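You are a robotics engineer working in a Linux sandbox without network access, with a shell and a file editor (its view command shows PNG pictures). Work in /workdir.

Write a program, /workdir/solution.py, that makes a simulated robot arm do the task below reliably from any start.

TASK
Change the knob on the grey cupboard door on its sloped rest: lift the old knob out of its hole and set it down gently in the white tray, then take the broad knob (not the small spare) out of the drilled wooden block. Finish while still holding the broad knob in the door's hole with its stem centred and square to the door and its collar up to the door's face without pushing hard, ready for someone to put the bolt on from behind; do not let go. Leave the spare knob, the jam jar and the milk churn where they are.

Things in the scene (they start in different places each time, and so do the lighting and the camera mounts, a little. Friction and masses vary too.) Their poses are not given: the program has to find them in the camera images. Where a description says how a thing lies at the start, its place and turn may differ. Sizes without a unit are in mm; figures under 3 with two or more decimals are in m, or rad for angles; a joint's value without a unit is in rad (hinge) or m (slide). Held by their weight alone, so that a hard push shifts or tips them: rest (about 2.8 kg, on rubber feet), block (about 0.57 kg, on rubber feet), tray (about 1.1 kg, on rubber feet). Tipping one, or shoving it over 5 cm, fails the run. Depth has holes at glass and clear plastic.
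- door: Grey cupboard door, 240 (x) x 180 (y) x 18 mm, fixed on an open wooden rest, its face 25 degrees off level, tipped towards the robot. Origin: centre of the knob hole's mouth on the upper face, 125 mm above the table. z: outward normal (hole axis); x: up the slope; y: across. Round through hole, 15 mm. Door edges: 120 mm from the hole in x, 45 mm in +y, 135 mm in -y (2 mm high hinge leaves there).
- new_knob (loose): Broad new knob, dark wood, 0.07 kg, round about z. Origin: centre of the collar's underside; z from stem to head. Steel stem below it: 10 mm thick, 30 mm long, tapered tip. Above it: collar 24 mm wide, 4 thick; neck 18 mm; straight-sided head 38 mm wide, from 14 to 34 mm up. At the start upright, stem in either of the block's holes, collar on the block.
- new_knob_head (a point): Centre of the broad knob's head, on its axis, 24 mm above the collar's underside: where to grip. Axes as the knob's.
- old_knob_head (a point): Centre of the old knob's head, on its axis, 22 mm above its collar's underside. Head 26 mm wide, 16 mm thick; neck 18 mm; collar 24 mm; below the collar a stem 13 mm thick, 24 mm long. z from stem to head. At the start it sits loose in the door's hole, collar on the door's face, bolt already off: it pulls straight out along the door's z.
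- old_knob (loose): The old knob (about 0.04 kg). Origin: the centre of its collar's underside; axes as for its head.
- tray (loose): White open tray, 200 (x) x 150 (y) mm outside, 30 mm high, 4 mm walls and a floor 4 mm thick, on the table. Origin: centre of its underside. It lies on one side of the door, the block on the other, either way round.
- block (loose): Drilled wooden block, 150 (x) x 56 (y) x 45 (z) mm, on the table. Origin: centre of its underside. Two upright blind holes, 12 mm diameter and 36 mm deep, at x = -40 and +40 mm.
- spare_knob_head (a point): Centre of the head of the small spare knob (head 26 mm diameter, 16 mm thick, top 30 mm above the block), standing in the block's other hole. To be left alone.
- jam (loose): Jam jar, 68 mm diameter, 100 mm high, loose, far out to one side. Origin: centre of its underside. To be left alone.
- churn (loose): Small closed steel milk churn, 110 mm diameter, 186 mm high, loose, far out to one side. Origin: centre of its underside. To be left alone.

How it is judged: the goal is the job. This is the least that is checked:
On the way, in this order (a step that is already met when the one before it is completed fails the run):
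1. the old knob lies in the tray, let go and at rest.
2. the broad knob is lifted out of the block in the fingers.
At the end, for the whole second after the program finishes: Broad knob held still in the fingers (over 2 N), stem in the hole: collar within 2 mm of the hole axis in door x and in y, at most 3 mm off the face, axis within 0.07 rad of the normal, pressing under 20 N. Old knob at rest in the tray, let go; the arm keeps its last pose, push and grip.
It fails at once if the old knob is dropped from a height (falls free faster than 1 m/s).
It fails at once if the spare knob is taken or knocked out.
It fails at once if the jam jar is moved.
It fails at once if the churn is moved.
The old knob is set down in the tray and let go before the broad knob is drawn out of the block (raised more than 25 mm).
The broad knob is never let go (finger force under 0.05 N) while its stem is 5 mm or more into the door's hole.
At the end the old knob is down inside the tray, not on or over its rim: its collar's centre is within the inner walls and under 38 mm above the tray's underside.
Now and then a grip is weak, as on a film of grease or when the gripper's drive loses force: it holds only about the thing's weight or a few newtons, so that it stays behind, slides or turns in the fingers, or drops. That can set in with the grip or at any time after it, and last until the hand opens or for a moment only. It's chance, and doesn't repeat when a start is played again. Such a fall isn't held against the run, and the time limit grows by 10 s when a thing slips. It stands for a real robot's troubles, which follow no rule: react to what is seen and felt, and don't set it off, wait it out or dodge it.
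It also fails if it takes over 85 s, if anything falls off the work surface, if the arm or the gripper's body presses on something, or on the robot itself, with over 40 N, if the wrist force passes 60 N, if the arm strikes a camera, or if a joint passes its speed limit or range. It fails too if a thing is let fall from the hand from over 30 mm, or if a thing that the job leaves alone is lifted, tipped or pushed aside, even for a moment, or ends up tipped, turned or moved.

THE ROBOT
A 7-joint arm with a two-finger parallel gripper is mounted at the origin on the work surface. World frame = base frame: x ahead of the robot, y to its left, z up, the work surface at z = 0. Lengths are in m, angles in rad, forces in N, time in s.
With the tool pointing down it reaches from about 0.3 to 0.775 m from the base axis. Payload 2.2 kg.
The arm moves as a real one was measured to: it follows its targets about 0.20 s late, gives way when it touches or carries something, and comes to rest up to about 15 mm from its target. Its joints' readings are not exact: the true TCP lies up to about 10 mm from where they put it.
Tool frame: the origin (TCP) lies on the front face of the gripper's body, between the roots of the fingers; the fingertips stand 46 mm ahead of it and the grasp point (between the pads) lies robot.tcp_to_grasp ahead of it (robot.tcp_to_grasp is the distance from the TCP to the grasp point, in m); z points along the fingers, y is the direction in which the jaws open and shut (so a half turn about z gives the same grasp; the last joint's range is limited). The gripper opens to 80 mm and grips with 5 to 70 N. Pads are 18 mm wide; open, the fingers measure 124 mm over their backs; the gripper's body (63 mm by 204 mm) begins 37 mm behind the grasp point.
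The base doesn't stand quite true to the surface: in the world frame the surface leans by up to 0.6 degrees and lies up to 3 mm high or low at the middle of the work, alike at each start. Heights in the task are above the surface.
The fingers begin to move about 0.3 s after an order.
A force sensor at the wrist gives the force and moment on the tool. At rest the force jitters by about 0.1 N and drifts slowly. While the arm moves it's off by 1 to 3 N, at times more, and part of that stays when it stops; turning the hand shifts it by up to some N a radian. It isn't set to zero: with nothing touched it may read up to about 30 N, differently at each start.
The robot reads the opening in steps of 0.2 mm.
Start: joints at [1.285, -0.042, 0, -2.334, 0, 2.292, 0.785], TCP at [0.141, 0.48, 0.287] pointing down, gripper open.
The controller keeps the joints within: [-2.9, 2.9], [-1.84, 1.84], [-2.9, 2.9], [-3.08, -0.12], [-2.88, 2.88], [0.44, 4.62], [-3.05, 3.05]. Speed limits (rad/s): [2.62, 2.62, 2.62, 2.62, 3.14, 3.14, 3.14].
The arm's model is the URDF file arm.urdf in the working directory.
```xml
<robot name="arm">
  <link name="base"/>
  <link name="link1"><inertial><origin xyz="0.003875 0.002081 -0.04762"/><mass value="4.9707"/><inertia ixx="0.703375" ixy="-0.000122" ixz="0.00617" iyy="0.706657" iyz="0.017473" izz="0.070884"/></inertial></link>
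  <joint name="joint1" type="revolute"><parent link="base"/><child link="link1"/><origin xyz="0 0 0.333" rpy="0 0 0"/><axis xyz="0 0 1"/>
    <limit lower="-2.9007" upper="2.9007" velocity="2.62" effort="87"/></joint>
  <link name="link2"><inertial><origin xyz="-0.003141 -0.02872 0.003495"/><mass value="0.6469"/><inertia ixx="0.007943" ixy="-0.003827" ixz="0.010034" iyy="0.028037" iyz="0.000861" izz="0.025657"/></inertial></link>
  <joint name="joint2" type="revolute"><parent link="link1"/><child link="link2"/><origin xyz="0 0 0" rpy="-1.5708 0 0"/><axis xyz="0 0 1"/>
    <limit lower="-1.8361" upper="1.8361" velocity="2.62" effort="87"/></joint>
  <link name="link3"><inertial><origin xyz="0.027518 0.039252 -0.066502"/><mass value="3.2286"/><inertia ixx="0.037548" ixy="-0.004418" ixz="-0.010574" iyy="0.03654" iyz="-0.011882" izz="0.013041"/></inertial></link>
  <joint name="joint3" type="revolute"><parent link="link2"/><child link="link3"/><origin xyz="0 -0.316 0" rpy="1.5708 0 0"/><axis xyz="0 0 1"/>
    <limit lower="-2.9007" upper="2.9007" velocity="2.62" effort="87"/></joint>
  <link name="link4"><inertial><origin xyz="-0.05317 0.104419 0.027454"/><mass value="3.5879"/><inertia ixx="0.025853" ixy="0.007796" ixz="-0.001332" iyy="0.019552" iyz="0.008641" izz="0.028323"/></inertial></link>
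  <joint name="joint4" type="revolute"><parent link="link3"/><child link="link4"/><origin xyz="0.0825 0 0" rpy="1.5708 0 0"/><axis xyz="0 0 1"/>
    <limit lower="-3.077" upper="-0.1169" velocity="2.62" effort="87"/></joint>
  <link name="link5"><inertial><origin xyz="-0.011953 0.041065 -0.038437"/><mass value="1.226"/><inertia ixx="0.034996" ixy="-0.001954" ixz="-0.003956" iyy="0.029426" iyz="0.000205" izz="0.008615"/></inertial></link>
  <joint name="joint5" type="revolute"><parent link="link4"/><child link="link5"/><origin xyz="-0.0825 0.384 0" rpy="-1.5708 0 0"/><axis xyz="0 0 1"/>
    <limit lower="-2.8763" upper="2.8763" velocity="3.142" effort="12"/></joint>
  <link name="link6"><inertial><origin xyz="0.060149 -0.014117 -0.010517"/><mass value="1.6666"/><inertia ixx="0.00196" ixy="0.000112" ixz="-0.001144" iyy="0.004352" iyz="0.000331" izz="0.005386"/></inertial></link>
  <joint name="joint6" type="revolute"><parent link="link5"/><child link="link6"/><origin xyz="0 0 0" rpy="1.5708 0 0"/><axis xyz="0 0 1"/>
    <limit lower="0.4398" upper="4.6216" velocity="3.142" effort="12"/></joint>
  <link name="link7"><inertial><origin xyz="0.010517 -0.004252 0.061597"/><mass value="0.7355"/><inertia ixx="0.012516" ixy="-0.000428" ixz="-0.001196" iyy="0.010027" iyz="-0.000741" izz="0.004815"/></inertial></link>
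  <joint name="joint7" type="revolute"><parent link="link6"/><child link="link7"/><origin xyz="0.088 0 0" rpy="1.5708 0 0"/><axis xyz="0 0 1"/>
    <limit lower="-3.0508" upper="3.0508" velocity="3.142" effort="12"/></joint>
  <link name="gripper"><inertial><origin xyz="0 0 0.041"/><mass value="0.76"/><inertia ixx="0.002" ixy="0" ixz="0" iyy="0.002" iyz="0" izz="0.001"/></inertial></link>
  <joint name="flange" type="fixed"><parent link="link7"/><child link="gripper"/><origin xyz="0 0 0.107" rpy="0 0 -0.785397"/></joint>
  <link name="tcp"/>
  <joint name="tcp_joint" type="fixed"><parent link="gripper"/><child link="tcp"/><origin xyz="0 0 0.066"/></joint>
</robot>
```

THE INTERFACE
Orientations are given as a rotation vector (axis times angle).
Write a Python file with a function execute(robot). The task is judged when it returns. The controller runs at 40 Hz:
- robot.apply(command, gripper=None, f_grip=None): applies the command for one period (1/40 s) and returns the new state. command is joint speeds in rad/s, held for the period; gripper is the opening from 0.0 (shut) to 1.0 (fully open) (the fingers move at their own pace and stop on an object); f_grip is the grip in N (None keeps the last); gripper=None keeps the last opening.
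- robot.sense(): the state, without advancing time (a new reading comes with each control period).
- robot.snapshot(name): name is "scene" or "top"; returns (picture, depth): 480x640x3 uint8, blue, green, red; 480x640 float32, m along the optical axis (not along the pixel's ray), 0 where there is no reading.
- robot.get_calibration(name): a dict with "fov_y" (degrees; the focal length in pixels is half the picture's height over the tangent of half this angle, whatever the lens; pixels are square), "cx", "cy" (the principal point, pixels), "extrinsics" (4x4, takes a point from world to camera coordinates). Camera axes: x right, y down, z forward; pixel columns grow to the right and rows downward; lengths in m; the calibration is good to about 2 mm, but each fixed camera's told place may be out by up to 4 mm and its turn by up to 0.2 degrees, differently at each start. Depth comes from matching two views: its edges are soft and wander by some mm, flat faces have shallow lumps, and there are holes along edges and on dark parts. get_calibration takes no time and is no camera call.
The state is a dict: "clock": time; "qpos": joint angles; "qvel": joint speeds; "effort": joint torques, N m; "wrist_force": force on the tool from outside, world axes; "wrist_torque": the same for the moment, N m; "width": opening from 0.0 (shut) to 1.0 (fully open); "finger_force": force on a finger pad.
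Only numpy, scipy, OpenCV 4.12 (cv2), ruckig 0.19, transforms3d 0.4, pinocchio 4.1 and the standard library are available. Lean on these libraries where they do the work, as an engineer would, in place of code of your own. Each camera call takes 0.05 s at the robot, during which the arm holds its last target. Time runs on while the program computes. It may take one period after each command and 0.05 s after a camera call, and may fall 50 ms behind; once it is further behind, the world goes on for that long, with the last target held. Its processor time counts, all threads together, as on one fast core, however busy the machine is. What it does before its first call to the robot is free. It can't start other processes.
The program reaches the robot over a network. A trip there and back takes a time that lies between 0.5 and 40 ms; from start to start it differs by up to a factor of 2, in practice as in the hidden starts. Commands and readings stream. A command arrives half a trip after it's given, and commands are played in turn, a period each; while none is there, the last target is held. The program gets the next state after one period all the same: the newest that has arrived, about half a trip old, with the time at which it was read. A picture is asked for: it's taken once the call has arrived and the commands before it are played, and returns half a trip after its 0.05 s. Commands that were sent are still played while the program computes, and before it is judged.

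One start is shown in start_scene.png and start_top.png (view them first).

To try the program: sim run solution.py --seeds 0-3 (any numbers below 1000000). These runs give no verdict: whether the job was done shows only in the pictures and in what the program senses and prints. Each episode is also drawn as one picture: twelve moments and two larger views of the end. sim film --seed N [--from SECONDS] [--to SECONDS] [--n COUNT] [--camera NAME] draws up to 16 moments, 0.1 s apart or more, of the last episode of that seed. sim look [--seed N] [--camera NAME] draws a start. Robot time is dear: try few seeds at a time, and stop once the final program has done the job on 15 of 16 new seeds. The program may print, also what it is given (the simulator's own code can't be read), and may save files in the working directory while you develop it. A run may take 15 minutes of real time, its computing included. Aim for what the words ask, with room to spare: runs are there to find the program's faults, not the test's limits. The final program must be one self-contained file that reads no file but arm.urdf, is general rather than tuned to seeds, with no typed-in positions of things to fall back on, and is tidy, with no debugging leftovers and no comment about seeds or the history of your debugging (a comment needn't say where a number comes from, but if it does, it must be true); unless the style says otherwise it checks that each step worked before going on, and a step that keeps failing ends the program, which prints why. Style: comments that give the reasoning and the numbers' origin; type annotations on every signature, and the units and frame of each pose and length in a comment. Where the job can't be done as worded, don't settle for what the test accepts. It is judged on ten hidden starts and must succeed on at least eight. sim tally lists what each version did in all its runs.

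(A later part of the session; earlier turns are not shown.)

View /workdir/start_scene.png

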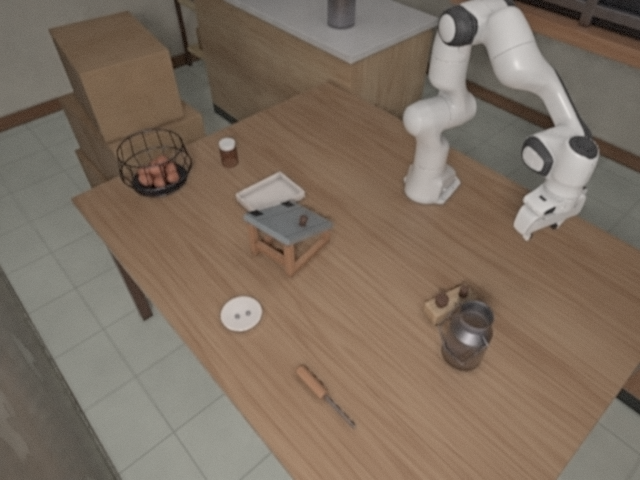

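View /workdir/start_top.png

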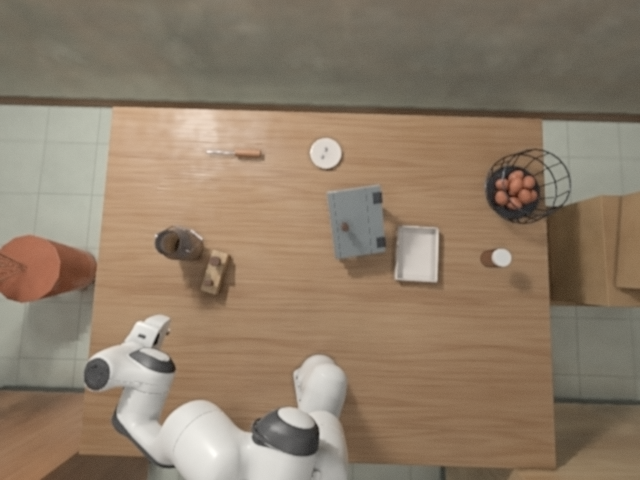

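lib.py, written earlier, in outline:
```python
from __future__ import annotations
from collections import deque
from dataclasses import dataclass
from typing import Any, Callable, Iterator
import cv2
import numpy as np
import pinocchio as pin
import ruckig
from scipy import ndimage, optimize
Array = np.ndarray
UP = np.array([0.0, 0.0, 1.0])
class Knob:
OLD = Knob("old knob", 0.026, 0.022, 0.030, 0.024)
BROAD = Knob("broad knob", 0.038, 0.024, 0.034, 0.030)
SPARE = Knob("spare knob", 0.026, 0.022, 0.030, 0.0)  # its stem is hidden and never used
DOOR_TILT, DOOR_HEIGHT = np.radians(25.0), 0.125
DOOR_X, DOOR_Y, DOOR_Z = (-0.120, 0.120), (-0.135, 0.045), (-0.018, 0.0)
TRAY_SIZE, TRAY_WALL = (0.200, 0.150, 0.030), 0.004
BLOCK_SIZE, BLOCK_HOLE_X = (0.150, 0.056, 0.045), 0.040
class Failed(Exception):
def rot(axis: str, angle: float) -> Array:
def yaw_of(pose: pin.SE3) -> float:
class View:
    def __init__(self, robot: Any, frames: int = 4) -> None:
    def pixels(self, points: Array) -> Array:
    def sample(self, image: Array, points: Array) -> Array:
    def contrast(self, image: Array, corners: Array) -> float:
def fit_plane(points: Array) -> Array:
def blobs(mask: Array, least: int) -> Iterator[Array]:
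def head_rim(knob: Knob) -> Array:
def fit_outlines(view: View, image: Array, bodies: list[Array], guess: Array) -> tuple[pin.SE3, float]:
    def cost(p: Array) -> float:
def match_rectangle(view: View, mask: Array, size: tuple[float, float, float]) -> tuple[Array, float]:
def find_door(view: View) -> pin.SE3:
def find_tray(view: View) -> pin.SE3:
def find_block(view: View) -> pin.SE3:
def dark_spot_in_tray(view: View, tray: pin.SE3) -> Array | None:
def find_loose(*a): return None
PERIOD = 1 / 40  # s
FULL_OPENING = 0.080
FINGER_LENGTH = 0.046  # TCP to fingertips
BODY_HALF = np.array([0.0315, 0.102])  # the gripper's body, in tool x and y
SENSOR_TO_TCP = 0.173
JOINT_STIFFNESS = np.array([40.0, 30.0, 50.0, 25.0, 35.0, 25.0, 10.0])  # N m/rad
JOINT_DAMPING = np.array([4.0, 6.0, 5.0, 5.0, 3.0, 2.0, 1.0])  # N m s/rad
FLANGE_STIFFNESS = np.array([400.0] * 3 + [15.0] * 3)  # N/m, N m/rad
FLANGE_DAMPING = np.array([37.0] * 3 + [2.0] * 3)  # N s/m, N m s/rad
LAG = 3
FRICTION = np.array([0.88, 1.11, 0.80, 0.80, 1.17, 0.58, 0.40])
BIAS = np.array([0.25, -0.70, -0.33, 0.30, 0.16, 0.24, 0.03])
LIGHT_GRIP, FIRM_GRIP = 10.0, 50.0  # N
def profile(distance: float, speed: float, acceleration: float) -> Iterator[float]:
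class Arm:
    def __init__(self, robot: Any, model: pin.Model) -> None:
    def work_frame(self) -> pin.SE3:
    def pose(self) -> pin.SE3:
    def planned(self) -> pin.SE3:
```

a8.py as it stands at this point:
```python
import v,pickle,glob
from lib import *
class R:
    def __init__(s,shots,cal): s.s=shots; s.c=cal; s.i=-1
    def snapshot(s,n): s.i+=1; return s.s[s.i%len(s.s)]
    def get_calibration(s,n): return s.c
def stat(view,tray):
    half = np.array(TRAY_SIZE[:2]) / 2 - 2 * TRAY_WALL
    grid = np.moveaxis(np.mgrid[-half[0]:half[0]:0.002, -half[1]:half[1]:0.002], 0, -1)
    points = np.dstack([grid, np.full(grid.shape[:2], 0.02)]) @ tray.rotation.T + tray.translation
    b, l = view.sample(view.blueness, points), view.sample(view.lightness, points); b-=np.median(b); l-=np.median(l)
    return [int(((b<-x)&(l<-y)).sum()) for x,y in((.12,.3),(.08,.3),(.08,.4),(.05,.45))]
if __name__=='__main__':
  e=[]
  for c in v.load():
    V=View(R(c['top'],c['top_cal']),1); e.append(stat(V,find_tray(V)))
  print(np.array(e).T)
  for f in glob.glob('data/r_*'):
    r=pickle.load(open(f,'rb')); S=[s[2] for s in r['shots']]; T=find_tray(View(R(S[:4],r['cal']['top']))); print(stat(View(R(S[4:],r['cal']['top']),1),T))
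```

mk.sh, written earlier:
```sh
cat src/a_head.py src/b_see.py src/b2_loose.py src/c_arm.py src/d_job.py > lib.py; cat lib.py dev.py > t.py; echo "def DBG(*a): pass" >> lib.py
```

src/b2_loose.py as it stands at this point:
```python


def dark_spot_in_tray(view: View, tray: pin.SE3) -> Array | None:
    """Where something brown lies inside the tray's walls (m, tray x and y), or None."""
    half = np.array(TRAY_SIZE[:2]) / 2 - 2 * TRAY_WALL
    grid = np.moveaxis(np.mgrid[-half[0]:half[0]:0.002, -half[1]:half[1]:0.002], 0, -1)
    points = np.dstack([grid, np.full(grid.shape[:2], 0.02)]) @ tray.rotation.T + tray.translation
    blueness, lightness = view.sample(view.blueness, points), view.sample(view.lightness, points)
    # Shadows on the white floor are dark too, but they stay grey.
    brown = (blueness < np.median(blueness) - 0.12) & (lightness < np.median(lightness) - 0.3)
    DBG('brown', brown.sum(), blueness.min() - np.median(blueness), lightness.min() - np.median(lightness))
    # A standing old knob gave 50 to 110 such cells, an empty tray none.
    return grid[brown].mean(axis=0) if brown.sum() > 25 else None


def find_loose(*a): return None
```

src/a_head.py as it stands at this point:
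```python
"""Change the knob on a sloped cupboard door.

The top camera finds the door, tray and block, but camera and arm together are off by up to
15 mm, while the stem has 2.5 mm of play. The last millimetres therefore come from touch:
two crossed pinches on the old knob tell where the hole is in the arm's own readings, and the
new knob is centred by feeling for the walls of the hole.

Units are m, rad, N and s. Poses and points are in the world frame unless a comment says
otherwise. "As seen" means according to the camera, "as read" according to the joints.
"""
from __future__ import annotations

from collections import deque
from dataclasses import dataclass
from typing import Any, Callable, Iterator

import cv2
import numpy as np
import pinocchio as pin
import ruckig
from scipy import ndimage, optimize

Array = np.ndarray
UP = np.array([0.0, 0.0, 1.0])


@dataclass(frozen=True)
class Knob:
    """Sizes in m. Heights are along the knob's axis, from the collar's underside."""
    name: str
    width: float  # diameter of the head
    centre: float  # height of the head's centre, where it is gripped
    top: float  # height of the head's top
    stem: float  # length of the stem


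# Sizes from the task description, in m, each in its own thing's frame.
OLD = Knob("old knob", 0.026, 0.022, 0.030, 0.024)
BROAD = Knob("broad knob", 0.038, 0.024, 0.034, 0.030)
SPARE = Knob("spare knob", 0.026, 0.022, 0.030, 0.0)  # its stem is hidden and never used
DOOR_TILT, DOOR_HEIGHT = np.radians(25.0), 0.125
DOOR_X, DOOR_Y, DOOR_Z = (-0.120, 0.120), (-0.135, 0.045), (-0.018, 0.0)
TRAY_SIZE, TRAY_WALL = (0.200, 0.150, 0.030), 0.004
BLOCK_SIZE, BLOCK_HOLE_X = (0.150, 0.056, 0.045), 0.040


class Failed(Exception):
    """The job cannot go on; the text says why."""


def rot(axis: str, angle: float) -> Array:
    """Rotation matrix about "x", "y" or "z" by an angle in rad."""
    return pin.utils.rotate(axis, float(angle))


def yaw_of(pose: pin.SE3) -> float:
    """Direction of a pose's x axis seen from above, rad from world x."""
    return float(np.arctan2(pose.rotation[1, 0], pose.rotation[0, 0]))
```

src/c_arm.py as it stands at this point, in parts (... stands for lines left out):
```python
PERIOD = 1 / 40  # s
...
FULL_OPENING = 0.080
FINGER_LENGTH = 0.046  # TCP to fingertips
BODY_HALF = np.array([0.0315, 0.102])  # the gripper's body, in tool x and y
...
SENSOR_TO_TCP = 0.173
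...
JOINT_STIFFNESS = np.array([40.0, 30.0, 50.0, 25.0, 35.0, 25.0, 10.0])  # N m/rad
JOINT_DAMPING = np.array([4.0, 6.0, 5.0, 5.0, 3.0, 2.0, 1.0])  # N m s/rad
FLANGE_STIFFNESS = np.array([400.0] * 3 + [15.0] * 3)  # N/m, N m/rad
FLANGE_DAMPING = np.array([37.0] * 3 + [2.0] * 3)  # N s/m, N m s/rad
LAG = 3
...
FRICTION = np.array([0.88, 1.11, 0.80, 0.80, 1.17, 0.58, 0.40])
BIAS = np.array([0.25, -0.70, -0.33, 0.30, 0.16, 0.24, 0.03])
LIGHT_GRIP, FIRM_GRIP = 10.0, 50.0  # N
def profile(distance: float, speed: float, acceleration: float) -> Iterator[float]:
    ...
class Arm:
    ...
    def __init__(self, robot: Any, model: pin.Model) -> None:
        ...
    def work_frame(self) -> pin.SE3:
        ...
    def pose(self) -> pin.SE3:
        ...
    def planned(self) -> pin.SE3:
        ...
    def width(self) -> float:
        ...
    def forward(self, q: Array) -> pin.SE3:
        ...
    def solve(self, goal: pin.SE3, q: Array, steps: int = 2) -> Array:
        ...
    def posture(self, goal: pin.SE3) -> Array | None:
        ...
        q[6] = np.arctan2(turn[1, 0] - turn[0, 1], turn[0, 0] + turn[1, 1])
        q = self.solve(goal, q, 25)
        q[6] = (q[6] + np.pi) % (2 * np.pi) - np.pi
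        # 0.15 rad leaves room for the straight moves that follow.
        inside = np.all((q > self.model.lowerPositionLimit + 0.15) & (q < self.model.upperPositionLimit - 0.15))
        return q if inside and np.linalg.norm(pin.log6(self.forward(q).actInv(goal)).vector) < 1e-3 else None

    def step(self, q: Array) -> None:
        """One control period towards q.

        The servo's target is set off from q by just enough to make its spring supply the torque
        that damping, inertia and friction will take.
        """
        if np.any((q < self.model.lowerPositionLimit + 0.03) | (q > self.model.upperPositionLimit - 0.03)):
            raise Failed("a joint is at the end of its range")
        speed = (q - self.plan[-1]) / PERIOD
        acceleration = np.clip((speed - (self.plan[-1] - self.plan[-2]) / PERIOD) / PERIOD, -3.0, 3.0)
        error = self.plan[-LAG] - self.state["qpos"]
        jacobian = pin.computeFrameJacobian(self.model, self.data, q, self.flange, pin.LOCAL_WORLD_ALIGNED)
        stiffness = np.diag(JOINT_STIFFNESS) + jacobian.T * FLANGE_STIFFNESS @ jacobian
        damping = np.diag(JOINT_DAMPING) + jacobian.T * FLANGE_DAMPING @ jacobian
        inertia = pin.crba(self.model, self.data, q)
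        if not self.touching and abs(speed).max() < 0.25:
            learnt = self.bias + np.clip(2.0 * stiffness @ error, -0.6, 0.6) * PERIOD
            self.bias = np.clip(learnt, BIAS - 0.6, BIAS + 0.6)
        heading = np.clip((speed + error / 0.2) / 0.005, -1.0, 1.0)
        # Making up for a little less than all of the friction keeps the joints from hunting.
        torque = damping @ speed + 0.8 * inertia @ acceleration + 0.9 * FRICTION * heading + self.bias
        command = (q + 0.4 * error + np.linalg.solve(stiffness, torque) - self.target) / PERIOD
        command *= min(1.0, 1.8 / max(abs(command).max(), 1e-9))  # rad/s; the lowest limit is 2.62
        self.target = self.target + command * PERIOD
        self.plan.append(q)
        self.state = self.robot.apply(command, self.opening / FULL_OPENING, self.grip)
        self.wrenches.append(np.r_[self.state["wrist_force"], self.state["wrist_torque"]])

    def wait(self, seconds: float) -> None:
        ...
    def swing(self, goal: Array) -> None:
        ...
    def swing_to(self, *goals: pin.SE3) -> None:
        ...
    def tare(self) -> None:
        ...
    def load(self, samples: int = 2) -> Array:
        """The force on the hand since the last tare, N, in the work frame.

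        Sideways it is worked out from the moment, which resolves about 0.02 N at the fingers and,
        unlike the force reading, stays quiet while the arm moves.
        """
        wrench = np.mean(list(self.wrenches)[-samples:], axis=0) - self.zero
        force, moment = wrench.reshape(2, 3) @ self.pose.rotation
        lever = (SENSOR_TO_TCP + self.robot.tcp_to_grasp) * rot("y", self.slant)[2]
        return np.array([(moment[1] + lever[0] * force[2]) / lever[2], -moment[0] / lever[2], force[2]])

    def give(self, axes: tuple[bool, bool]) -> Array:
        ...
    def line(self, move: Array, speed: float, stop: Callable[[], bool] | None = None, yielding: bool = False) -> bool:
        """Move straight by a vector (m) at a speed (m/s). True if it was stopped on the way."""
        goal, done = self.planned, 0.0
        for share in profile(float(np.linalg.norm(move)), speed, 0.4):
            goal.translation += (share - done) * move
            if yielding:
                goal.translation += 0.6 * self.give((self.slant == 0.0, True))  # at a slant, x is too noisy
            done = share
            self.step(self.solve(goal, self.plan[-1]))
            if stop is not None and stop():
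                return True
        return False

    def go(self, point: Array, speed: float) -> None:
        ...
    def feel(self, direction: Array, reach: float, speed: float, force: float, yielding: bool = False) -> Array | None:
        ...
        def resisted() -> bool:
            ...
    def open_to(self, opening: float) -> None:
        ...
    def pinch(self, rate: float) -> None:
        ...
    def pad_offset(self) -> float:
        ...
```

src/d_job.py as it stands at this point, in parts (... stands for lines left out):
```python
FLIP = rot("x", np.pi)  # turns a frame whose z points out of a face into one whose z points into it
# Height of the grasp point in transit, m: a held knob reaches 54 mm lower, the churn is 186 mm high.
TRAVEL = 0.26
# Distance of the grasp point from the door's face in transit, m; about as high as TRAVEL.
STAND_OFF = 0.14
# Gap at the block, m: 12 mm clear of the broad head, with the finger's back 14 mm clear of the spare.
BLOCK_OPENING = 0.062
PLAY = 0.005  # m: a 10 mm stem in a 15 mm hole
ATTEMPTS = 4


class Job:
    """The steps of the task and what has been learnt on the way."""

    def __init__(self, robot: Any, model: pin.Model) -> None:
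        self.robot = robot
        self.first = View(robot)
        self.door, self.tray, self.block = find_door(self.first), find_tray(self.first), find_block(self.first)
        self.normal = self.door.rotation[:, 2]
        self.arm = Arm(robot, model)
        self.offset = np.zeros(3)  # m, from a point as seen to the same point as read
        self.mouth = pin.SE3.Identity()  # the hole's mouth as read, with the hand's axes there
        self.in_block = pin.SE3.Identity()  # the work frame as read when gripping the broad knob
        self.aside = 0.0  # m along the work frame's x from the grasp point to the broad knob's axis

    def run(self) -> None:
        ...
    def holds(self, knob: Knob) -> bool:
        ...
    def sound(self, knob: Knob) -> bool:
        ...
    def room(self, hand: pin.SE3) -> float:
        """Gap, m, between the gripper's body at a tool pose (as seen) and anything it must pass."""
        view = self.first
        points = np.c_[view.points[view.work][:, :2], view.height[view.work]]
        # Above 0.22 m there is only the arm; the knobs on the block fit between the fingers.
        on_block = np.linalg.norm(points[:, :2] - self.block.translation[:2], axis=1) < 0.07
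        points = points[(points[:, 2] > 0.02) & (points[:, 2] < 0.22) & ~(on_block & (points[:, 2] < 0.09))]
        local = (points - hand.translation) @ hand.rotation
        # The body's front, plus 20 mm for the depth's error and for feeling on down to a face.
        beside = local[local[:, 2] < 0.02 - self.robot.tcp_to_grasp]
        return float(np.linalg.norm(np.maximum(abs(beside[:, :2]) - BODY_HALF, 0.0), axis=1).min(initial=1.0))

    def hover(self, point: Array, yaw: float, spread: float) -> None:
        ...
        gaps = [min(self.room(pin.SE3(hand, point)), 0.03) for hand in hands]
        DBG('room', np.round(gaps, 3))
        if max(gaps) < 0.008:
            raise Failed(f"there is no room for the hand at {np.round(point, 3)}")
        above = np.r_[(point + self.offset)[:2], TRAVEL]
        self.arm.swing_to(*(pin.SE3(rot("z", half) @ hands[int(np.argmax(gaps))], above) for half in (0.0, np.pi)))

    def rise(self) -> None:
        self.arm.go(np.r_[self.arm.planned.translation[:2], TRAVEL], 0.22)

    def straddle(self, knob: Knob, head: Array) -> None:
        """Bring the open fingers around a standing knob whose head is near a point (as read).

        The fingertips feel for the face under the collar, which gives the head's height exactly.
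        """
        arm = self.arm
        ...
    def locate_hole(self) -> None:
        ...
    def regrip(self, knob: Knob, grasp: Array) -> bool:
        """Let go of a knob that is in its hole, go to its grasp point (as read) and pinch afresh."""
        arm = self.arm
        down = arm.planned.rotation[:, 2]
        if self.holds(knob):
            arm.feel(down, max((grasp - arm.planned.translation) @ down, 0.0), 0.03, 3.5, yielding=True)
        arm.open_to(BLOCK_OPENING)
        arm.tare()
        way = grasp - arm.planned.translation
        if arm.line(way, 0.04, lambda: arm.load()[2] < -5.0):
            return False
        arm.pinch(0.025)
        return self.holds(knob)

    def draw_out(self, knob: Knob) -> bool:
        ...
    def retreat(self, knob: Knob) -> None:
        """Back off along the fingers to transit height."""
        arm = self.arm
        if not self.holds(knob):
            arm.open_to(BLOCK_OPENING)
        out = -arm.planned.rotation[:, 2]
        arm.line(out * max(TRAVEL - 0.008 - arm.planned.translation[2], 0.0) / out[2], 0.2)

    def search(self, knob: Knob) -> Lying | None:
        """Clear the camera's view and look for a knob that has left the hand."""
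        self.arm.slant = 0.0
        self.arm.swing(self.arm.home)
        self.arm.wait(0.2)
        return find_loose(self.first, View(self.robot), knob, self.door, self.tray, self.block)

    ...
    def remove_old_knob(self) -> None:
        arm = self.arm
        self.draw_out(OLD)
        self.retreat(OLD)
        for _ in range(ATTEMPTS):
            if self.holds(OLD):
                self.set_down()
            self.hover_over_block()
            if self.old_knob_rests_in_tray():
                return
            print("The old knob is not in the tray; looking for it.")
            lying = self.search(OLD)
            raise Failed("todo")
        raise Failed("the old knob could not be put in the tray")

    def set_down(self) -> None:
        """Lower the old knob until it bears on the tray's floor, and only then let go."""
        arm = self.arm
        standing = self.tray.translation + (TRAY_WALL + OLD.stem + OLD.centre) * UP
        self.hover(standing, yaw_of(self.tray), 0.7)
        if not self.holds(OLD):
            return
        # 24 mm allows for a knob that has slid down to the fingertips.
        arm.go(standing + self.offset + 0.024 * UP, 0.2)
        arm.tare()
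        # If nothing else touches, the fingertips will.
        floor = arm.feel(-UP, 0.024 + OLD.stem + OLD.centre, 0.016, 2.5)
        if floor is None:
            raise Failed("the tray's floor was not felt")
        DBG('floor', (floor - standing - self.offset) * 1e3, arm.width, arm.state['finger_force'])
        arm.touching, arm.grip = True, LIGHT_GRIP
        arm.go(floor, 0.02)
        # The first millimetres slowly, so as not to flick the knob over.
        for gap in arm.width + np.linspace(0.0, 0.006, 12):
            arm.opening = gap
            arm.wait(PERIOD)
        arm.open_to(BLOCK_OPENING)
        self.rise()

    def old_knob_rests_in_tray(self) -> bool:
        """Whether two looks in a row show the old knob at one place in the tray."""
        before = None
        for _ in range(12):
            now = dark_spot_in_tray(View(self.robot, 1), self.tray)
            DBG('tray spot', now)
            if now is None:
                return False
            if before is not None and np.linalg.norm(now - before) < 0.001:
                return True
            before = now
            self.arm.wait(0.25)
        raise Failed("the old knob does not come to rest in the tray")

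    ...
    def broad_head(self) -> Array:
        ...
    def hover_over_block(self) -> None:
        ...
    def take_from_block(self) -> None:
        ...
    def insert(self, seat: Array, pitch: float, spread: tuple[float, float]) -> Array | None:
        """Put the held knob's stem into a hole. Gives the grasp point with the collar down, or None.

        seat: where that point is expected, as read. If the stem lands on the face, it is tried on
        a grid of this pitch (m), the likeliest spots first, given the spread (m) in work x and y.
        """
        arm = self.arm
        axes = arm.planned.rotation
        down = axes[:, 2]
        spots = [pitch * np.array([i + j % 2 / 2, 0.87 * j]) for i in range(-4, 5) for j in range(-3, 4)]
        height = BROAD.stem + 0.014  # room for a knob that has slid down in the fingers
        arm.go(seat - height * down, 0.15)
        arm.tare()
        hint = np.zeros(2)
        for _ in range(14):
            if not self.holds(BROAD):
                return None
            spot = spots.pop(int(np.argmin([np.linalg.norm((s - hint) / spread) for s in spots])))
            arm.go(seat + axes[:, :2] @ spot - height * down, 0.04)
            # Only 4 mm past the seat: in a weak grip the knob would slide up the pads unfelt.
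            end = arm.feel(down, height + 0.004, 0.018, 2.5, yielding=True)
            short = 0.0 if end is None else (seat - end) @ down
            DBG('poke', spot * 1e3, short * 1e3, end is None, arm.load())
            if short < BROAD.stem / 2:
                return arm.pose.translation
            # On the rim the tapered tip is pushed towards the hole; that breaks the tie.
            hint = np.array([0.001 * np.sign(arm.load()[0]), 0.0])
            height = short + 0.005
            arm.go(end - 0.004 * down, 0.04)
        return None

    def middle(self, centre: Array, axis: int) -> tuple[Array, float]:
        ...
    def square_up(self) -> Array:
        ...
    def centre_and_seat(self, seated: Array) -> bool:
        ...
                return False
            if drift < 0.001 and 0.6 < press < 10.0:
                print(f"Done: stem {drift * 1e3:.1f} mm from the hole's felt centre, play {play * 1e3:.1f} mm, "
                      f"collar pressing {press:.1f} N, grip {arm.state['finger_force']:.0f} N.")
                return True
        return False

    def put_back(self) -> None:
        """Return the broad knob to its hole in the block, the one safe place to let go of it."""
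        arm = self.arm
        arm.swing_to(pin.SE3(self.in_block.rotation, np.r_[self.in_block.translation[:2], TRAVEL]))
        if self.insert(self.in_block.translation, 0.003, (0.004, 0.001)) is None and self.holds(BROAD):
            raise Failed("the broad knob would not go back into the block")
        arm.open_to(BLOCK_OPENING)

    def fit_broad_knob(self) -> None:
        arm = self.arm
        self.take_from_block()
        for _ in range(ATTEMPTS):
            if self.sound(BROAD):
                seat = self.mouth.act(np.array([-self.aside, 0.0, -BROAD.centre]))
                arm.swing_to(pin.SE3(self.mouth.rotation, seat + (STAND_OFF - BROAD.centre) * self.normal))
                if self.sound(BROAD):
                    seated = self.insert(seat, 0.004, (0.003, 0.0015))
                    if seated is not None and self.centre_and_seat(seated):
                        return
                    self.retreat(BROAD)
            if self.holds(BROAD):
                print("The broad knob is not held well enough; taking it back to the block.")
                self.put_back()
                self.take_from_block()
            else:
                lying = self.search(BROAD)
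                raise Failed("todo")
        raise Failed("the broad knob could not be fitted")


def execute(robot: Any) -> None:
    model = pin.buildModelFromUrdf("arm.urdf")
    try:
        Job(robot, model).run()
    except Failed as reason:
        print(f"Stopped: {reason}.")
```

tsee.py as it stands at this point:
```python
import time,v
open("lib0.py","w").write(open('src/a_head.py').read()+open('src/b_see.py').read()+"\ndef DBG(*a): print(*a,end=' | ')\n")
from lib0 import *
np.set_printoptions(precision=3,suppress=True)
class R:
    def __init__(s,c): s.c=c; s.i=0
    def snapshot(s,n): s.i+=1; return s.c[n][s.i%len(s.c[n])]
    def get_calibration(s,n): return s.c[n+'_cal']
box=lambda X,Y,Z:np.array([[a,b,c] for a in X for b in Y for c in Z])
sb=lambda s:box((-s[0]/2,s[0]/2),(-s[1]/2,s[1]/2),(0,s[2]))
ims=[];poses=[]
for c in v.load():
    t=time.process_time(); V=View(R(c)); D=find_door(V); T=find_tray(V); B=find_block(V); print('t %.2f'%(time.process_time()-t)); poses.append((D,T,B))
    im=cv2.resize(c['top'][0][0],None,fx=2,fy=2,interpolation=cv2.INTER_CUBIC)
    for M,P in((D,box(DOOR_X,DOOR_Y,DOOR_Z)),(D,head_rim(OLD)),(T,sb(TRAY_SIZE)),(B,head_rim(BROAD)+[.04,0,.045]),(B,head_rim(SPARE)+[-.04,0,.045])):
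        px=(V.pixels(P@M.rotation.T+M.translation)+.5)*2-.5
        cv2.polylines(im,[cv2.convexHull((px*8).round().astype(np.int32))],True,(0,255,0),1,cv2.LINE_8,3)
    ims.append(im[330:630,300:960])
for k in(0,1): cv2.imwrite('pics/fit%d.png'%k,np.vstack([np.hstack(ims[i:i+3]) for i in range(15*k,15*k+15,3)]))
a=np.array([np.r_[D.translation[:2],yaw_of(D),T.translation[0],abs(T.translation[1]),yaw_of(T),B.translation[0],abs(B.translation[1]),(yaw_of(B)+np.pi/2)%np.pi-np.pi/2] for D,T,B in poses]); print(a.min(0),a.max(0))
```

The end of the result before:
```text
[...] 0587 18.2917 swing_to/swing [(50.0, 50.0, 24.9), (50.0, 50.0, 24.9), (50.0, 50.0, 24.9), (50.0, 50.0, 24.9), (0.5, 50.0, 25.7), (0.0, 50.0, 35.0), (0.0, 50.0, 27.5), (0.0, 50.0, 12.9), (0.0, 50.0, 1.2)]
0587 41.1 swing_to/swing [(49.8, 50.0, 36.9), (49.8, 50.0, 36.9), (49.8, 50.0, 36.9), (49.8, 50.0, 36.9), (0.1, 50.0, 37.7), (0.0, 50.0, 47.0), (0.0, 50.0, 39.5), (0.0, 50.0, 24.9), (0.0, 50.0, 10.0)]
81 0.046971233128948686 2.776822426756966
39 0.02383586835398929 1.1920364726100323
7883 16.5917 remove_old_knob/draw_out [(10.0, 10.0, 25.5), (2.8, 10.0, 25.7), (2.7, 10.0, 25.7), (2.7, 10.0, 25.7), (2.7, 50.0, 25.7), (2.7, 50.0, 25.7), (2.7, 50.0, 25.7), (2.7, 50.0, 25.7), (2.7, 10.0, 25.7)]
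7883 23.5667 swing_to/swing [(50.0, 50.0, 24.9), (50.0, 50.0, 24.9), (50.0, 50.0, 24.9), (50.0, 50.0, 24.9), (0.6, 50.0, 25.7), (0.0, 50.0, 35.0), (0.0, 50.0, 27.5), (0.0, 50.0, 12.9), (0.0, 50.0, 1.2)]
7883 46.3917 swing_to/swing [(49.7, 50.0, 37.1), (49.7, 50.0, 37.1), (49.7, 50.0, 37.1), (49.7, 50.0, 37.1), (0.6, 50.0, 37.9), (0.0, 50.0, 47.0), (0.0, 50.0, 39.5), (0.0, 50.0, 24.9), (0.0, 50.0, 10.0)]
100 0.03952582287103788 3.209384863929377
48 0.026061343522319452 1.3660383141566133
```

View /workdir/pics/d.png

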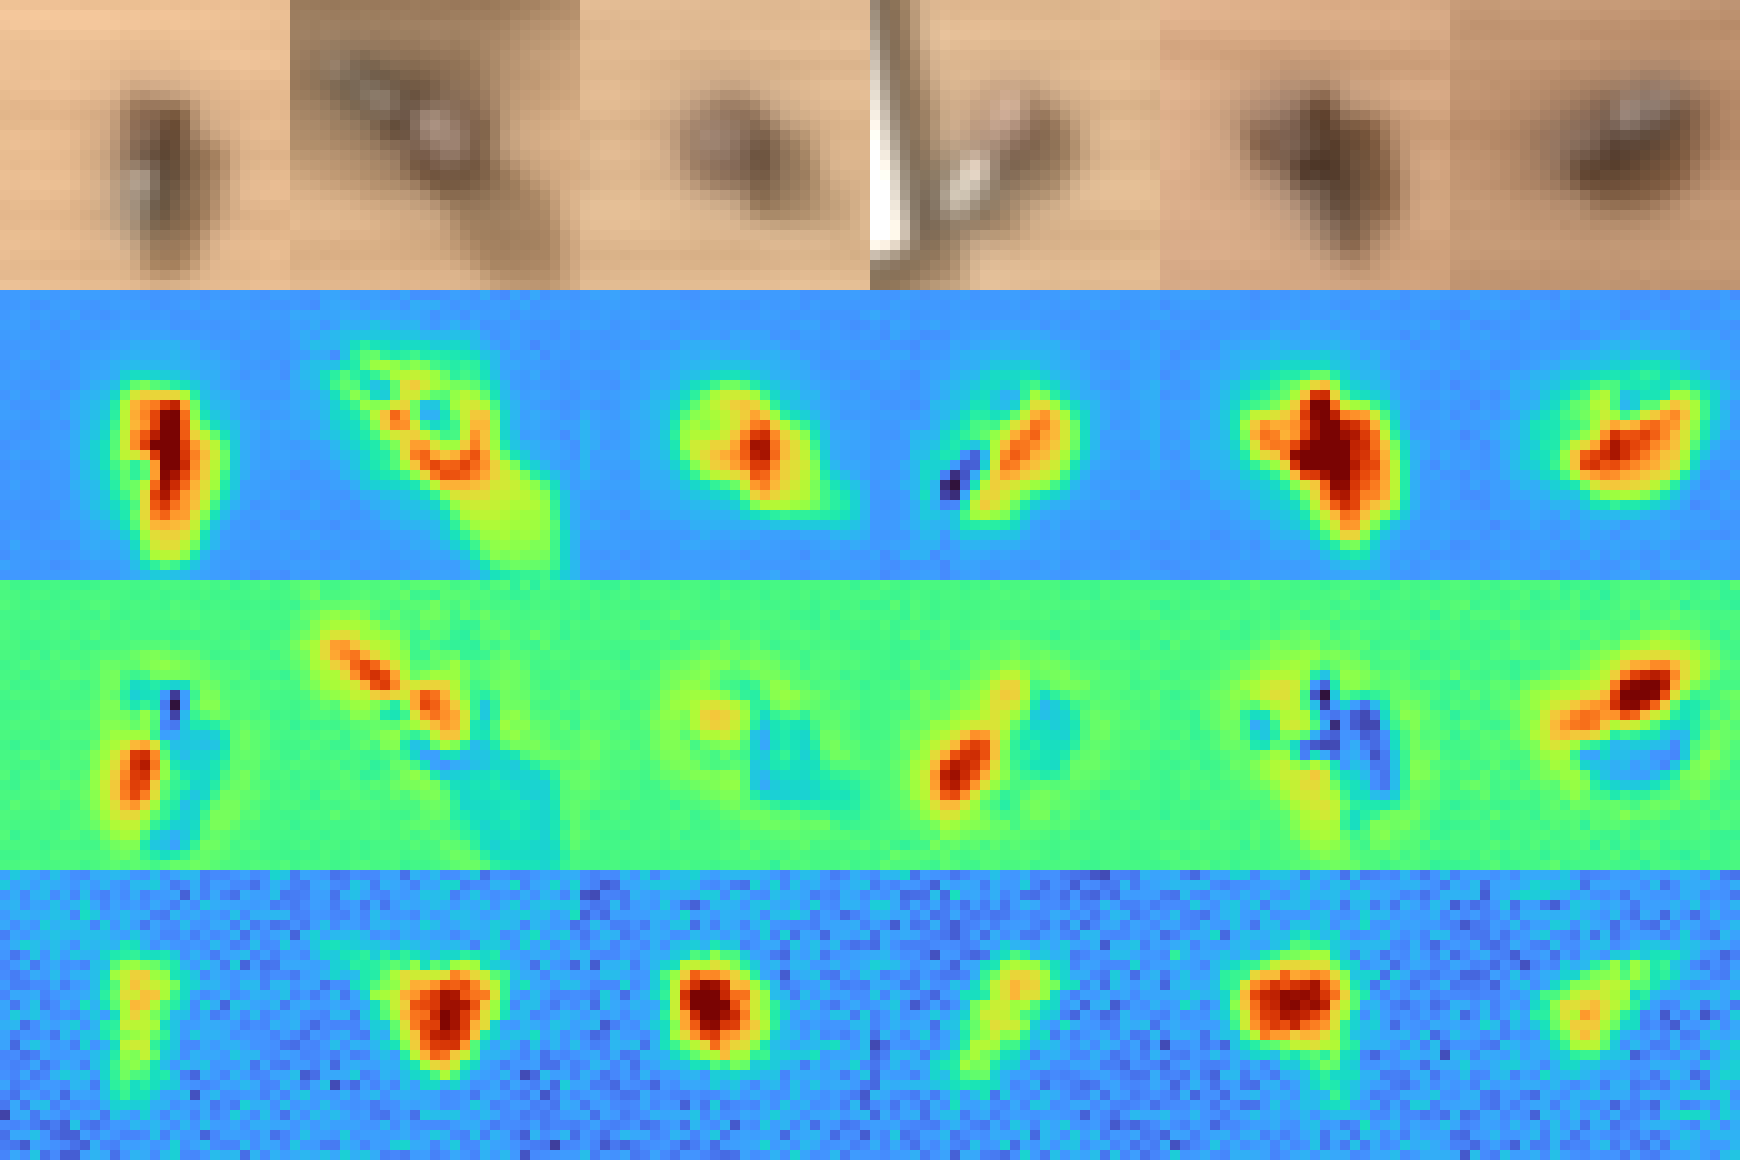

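```bash
cd /workdir; python - <<'E'
s=open('src/b2_loose.py').read()
s=s[:s.index('def find_loose')]+'''@dataclass(frozen=True)
class Fallen:
    """A dropped knob, as seen."""
    foot: Array  # m, the point of the surface under its head
    heading: float | None  # rad from world x, head to stem; None if it stands on end


def height_gain(first: View, view: View) -> Array:
    """How much higher each pixel has become, m. The depth's lumps stay put, so they cancel."""
    return cv2.blur(np.where(first.valid & view.valid, view.height - first.height, 0.0), (3, 3))


def find_fallen(first: View, view: View, knob: Knob, known: list[Array]) -> Fallen | None:
    """A knob that lies where there was none at first, away from the known points (as seen)."""
    gain, bluer = height_gain(first, view), view.blueness - first.blueness
    # Shadows change the colour only and noise the height only; a knob changes both.
    changed = (abs(view.lightness - first.lightness) > 0.15) | (abs(bluer) > 0.1)
    found = []
    for blob in blobs(view.work & (first.height < 0.05) & (gain > 0.008) & changed, 15):
        top = ndimage.binary_dilation(blob, iterations=2)
        weights = np.maximum(gain[top] - 0.6 * gain[blob].max(), 0.0)
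        ray = np.average(view.rays[top], axis=0, weights=weights)
        # Only the block's top counts as a raised surface; the rest is within the depth's error.
        surface = BLOCK_SIZE[2] if np.median(first.height[blob]) > 0.03 else 0.0
        head = view.eye + ray * (surface + 0.6 * knob.width - view.eye[2]) / ray[2]
        if all(np.linalg.norm((head - point)[:2]) > 0.03 for point in known):
            found.append((float(gain[blob].sum()), np.r_[head[:2], surface]))
    if not found:
        return None
    foot = max(found, key=lambda candidate: candidate[0])[1]
    # The steel stem is bluer than the table, and a little higher.
    headings = np.radians(np.arange(0, 360, 4))
    along = knob.centre + np.linspace(0.0, 0.75 * knob.stem, 6)
    spokes = foot + 0.012 * UP + along[:, None, None] * np.c_[np.cos(headings), np.sin(headings), 0 * headings]
    scores = view.sample(bluer + 10.0 * gain, spokes).mean(axis=0)
    best = int(np.argmax(scores))
    DBG('fallen', foot, headings[best], scores[best], np.median(scores))
    return Fallen(foot, float(headings[best]) if scores[best] - np.median(scores) > 0.07 else None)
'''
open('src/b2_loose.py','w').write(s)

s=open('src/c_arm.py').read()
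s=s.replace('''        return np.array([(moment[1] + lever[0] * force[2]) / lever[2], -moment[0] / lever[2], force[2]])''','''        # At a slant a push along z has a moment too. Under 1.5 N the reading is mostly noise.
        along = force[2] if abs(force[2]) > 1.5 else 0.0
        return np.array([(moment[1] + lever[0] * along) / lever[2], -moment[0] / lever[2], force[2]])''')
s=s.replace('''    def step(self''','''    def forearm(self, q: Array) -> Array:
        """Points, m, along the middle of the arm from the elbow to the last joint."""
        pin.forwardKinematics(self.model, self.data, q)
        elbow, wrist, last = (self.data.oMi[joint].translation for joint in (4, 6, 7))
        return np.vstack([np.linspace(elbow, wrist, 10), np.linspace(wrist, last, 4)])

    def step(self''')
open('src/c_arm.py','w').write(s)

s=open('src/d_job.py').read()
s=s.replace('''ATTEMPTS = 4
''','''# A fallen broad knob rests on its head's rim and its stem's tip, which are 16 mm apart in radius and
# 44 mm along the axis. So the stem dips by this angle, rad, with the head's centre this high, m.
FALLEN_DIP, FALLEN_HEIGHT = 0.35, 0.021
ATTEMPTS = 4
''')
s=s.replace('''        self.normal = self.door.rotation[:, 2]
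''','''        self.normal = self.door.rotation[:, 2]
        # Whatever stands on the table, as seen. Under 15 mm is noise; over 0.22 m is the arm itself.
        standing = self.first.work & (self.first.height > 0.015) & (self.first.height < 0.22)
        self.obstacles = np.c_[self.first.points[standing][:, :2], self.first.height[standing]]
''').replace('''        self.aside = 0.0  #''','''        self.put_away: list[Array] = []  # where the old knob was seen in the tray
        self.aside = 0.0  #''')
a=s.index("        view = self.first\n        points = np.c_"); b=s.index("        local = (points - hand")
s=s[:a]+'''        points = self.obstacles
        # The knobs on the block pass between the fingers.
        on_block = np.linalg.norm(points[:, :2] - self.block.translation[:2], axis=1) < 0.07
        points = points[~(on_block & (points[:, 2] < 0.09) & (hand.translation[2] > BLOCK_SIZE[2]))]
'''+s[b:]
a=s.index("    def search("); b=s.index("    def set_down(")
s=s[:a]+'''    def look_around(self) -> View:
        """Take the arm back to where it started, out of the camera's way, and look."""
        self.arm.slant, self.arm.opening = 0.0, FULL_OPENING
        self.arm.swing(self.arm.home)
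        self.arm.wait(0.2)
        return View(self.robot)

    def still_stands(self, view: View, head: Array) -> bool:
        """Whether a knob stands where there was one at first (a point on its head, as seen)."""
        return bool(view.sample(height_gain(self.first, view), head[None])[0] > -0.012)

    def pick_up(self, knob: Knob, fallen: Fallen, height: float, grasps: list[tuple[float, float]]) -> float:
        """Pinch a fallen knob at a height (m) over its foot and lift it.

        grasps: (heading, tilt) pairs in rad, best first. The jaws close across the heading, and the
        fingers point along it by the tilt from straight down. Gives the tilt that had room.
        """
        arm = self.arm
        point, opening = fallen.foot + height * UP, knob.width + 0.024
        for heading, tilt in grasps:
            hand = pin.SE3(rot("z", heading) @ rot("y", -tilt) @ FLIP, point)
            along = hand.rotation[:, 2]
            low = arm.posture(pin.SE3(hand.rotation, point + self.offset))
            start = point + self.offset - along * (TRAVEL - point[2]) / np.cos(tilt)
            above = [pin.SE3(hand.rotation @ rot("z", half), start) for half in (0.0, np.pi)]
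            if low is None or all(arm.posture(pose) is None for pose in above):
                continue
            # Half the pads' width by the open fingers' tips; the forearm is about 65 mm in radius.
            fingers = np.maximum(abs(((self.obstacles - point) @ hand.rotation)[:, :2]) - [0.009, opening / 2 + 0.012], 0.0)
            over = self.obstacles[:, 2] > fallen.foot[2] + 0.012
            gaps = (self.room(hand), np.linalg.norm(fingers[over], axis=1).min() + 0.008,
                    spatial.distance.cdist(arm.forearm(low), self.obstacles).min() - 0.065)
            DBG('grasp', heading, tilt, np.round(gaps, 3))
            if min(gaps) > 0.01:
                break
        else:
            raise Failed(f"there is no room to pick up the fallen {knob.name}")
        arm.opening = opening
        arm.swing_to(*above)
        arm.go(point + self.offset - 0.02 * along, 0.2)
        arm.tare()
        arm.feel(along, 0.02, 0.03, 4.0)
        surface = arm.feel(-UP, 0.03, 0.02, 3.5)
        if surface is not None:
            lowest_corner = arm.tip * np.cos(tilt) + 0.009 * np.sin(tilt)  # of a fingertip, below the grasp point
            arm.go(surface + (height - lowest_corner) * UP, 0.04)
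        DBG('surface', surface, point + self.offset)
        for _ in range(2):
            arm.pinch(0.03)
            arm.grip = FIRM_GRIP
            arm.wait(0.3)
            DBG('picked', arm.width, arm.state['finger_force'])
            if self.sound(knob):
                break
            arm.open_to(opening)
        arm.line(0.02 * UP, 0.08)
        self.retreat(knob)
        return tilt

    # -- the old knob

    def remove_old_knob(self) -> None:
        """From the pinch at the door, get the old knob to rest in the tray. Ends above the block."""
        self.draw_out(OLD)
        self.retreat(OLD)
        height = OLD.stem + OLD.centre
        for _ in range(ATTEMPTS):
            if self.holds(OLD) and self.set_down(height):
                self.hover_over_block()
                if self.old_knob_rests_in_tray():
                    return
            print("The old knob has been lost; looking for it.")
            view = self.look_around()
            if self.old_knob_rests_in_tray():
                self.hover_over_block()
                return
            fallen = find_fallen(self.first, view, OLD, [])
            if fallen is not None:
                height = OLD.width / 2
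                turns = (0.0, 0.3, -0.3, 0.6, -0.6)
                self.pick_up(OLD, fallen, height, [((fallen.heading or 0.0) + turn, 0.0) for turn in turns])
            elif self.still_stands(view, self.door.act(OLD.top * UP)):
                self.locate_hole()
                self.draw_out(OLD)
                self.retreat(OLD)
            else:
                raise Failed("the old knob was dropped and is nowhere to be seen")
        raise Failed("the old knob could not be put in the tray")

'''+s[b:]
a=s.index("    def set_down("); b=s.index("        if floor is None:")
s=s[:a]+'''    def set_down(self, height: float) -> bool:
        """Lower the old knob until it bears on the tray's floor, and only then let go.

        height: m from its lowest point to the grasp point. False if it was lost on the way.
        """
        arm = self.arm
        standing = self.tray.translation + (TRAY_WALL + height) * UP
        self.hover(standing, yaw_of(self.tray), 0.7)
        if not self.holds(OLD):
            return False
        # 24 mm allows for a knob that has slid down to the fingertips.
        arm.go(standing + self.offset + 0.024 * UP, 0.2)
        arm.tare()
        # If the knob has slid the other way, it is the fingertips that will touch.
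        floor = arm.feel(-UP, 0.024 + height + 0.005, 0.016, 2.5)
'''+s[b:]
s=s.replace('''        arm.open_to(BLOCK_OPENING)
        self.rise()
''','''        self.retreat(OLD)
        return True
''').replace('''    def rise(self) -> None:
        self.arm.go(np.r_[self.arm.planned.translation[:2], TRAVEL], 0.22)

''','')
s=s.replace('''        for _ in range(12):
            now''','''        for _ in range(20):
            now''').replace('''< 0.001:
                return True
''','''< 0.001:
                self.put_away = [self.tray.act(np.r_[now, 0.0])]
                return True
''')
s=s.replace("end = arm.feel(down, height + 0.004,","end = arm.feel(down, height + 0.008,").replace("# Only 4 mm past","# Only 8 mm past")
a=s.index("    def put_back("); b=s.index("def execute")
s=s[:a]+'''    def put_back(self) -> None:
        """Return the broad knob to its hole in the block, the one safe place to let go of it."""
        arm = self.arm
        if arm.slant != 0.0:
            raise Failed("the broad knob, picked up after its fall, could not be fitted")
        arm.swing_to(pin.SE3(self.in_block.rotation, np.r_[self.in_block.translation[:2], TRAVEL]))
        if self.insert(self.in_block.translation, 0.003, (0.004, 0.001)) is None and self.holds(BROAD):
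            raise Failed("the broad knob would not go back into the block")

    def recover_broad_knob(self) -> None:
        """Find the broad knob after it has left the fingers, and take it up again."""
        arm = self.arm
        print("The broad knob has been lost; looking for it.")
        view = self.look_around()
        fallen = find_fallen(self.first, view, BROAD, self.put_away)
        if self.still_stands(view, self.broad_head):
            self.hover_over_block()
            self.take_from_block()
        elif self.still_stands(view, self.door.act(OLD.top * UP)):
            arm.swing_to(pin.SE3(self.mouth.rotation, self.mouth.translation + STAND_OFF * self.normal))
            self.straddle(BROAD, self.mouth.translation + BROAD.centre * self.normal)
            arm.pinch(0.025)
            self.aside = 0.0
            self.draw_out(BROAD)
            self.retreat(BROAD)
        elif fallen is None:
            raise Failed("the broad knob was dropped and is nowhere to be seen")
        elif fallen.heading is None:
            raise Failed("the broad knob was dropped and stands on its head, so it cannot be gripped for fitting")
        else:
            # Gripped from straight above, its stem could only enter the hole with the hand lying
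            # on the door. Pointing the fingers part of the way along the stem splits the angle.
            grasps = [(fallen.heading, tilt) for tilt in (0.5, 0.35, 0.65, 0.2)]
            off_stem = np.pi / 2 - FALLEN_DIP - self.pick_up(BROAD, fallen, FALLEN_HEIGHT, grasps)
            towards_stem = arm.planned.rotation[:2, 0] @ [np.cos(fallen.heading), np.sin(fallen.heading)]
            arm.slant, self.aside = float(np.copysign(off_stem, towards_stem)), 0.0

    def fit_in_door(self) -> bool:
        """Carry the broad knob to the door and fit it. If that fails, end clear of the door."""
        arm = self.arm
        seat = self.mouth.act(np.array([-self.aside, 0.0, -BROAD.centre]))
        above = seat + (STAND_OFF - BROAD.centre) * self.normal
        # With the hand turned as it was at the old knob, the joints' errors are the same and cancel.
        halves = (0.0,) if arm.slant == 0.0 else (0.0, np.pi)
        arm.swing_to(*(pin.SE3(self.mouth.rotation @ rot("z", half), above) for half in halves))
        if not self.sound(BROAD):
            return False
        seated = self.insert(seat, 0.004, (0.003, 0.0015))
        if seated is not None and self.centre_and_seat(seated):
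            return True
        self.retreat(BROAD)
        return False

    def fit_broad_knob(self) -> None:
        """From above the block, get the broad knob seated in the door and keep hold of it."""
        self.take_from_block()
        for _ in range(ATTEMPTS):
            if self.sound(BROAD) and self.fit_in_door():
                return
            if self.holds(BROAD):
                print("The broad knob is not held well enough; taking it back to the block.")
                self.put_back()
            if self.holds(BROAD):
                self.arm.open_to(BLOCK_OPENING)
                self.take_from_block()
            else:
                self.recover_broad_knob()
        raise Failed("the broad knob could not be fitted")


'''+s[b:]
open('src/d_job.py','w').write(s)
s=open('src/a_head.py').read().replace("ndimage, optimize","ndimage, optimize, spatial"); open('src/a_head.py','w').write(s)
E
sh mk.sh; cat > a11.py <<'E'
import sys,pickle,glob,lib
from lib import *
from a8 import R
lib.DBG=print
for f in sorted(glob.glob('keep/*')):
    r=pickle.load(open(f,'rb')); G={}
    for n,_,x in r['shots']: G.setdefault(n,[]).append(x)
    V=[View(R(g,r['cal']['top'])) for g in G.values() if len(g)==4]
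    o=find_fallen(V[0],V[1],OLD,[]); print(f,o,find_fallen(V[0],V[2],BROAD,[o.foot]))
E
python a11.py
```

```text
fallen [0.43834986 0.22613615 0.        ] 2.5132741228718345 0.33883774 0.008802892
fallen [0.44063515 0.14442456 0.        ] 3.490658503988659 0.047490716 0.020049047
keep/r_0587.pkl Fallen(foot=array([0.43834986, 0.22613615, 0.        ]), heading=2.5132741228718345) Fallen(foot=array([0.44063515, 0.14442456, 0.        ]), heading=None)
fallen [0.46424672 0.17775713 0.        ] 3.07177948351002 0.26650628 0.027433928
fallen [ 0.39754456 -0.17835442  0.        ] 0.9075712110370514 0.27103183 0.03144434
keep/r_4081.pkl Fallen(foot=array([0.46424672, 0.17775713, 0.        ]), heading=3.07177948351002) Fallen(foot=array([ 0.39754456, -0.17835442,  0.        ]), heading=0.9075712110370514)
fallen [ 0.28689416 -0.16813963  0.        ] 5.305800926062762 0.33400628 0.0238886
fallen [0.42269829 0.17183311 0.        ] 3.490658503988659 0.1362224 0.032446176
keep/r_7883.pkl Fallen(foot=array([ 0.28689416, -0.16813963,  0.        ]), heading=5.305800926062762) Fallen(foot=array([0.42269829, 0.17183311, 0.        ]), heading=3.490658503988659)
```

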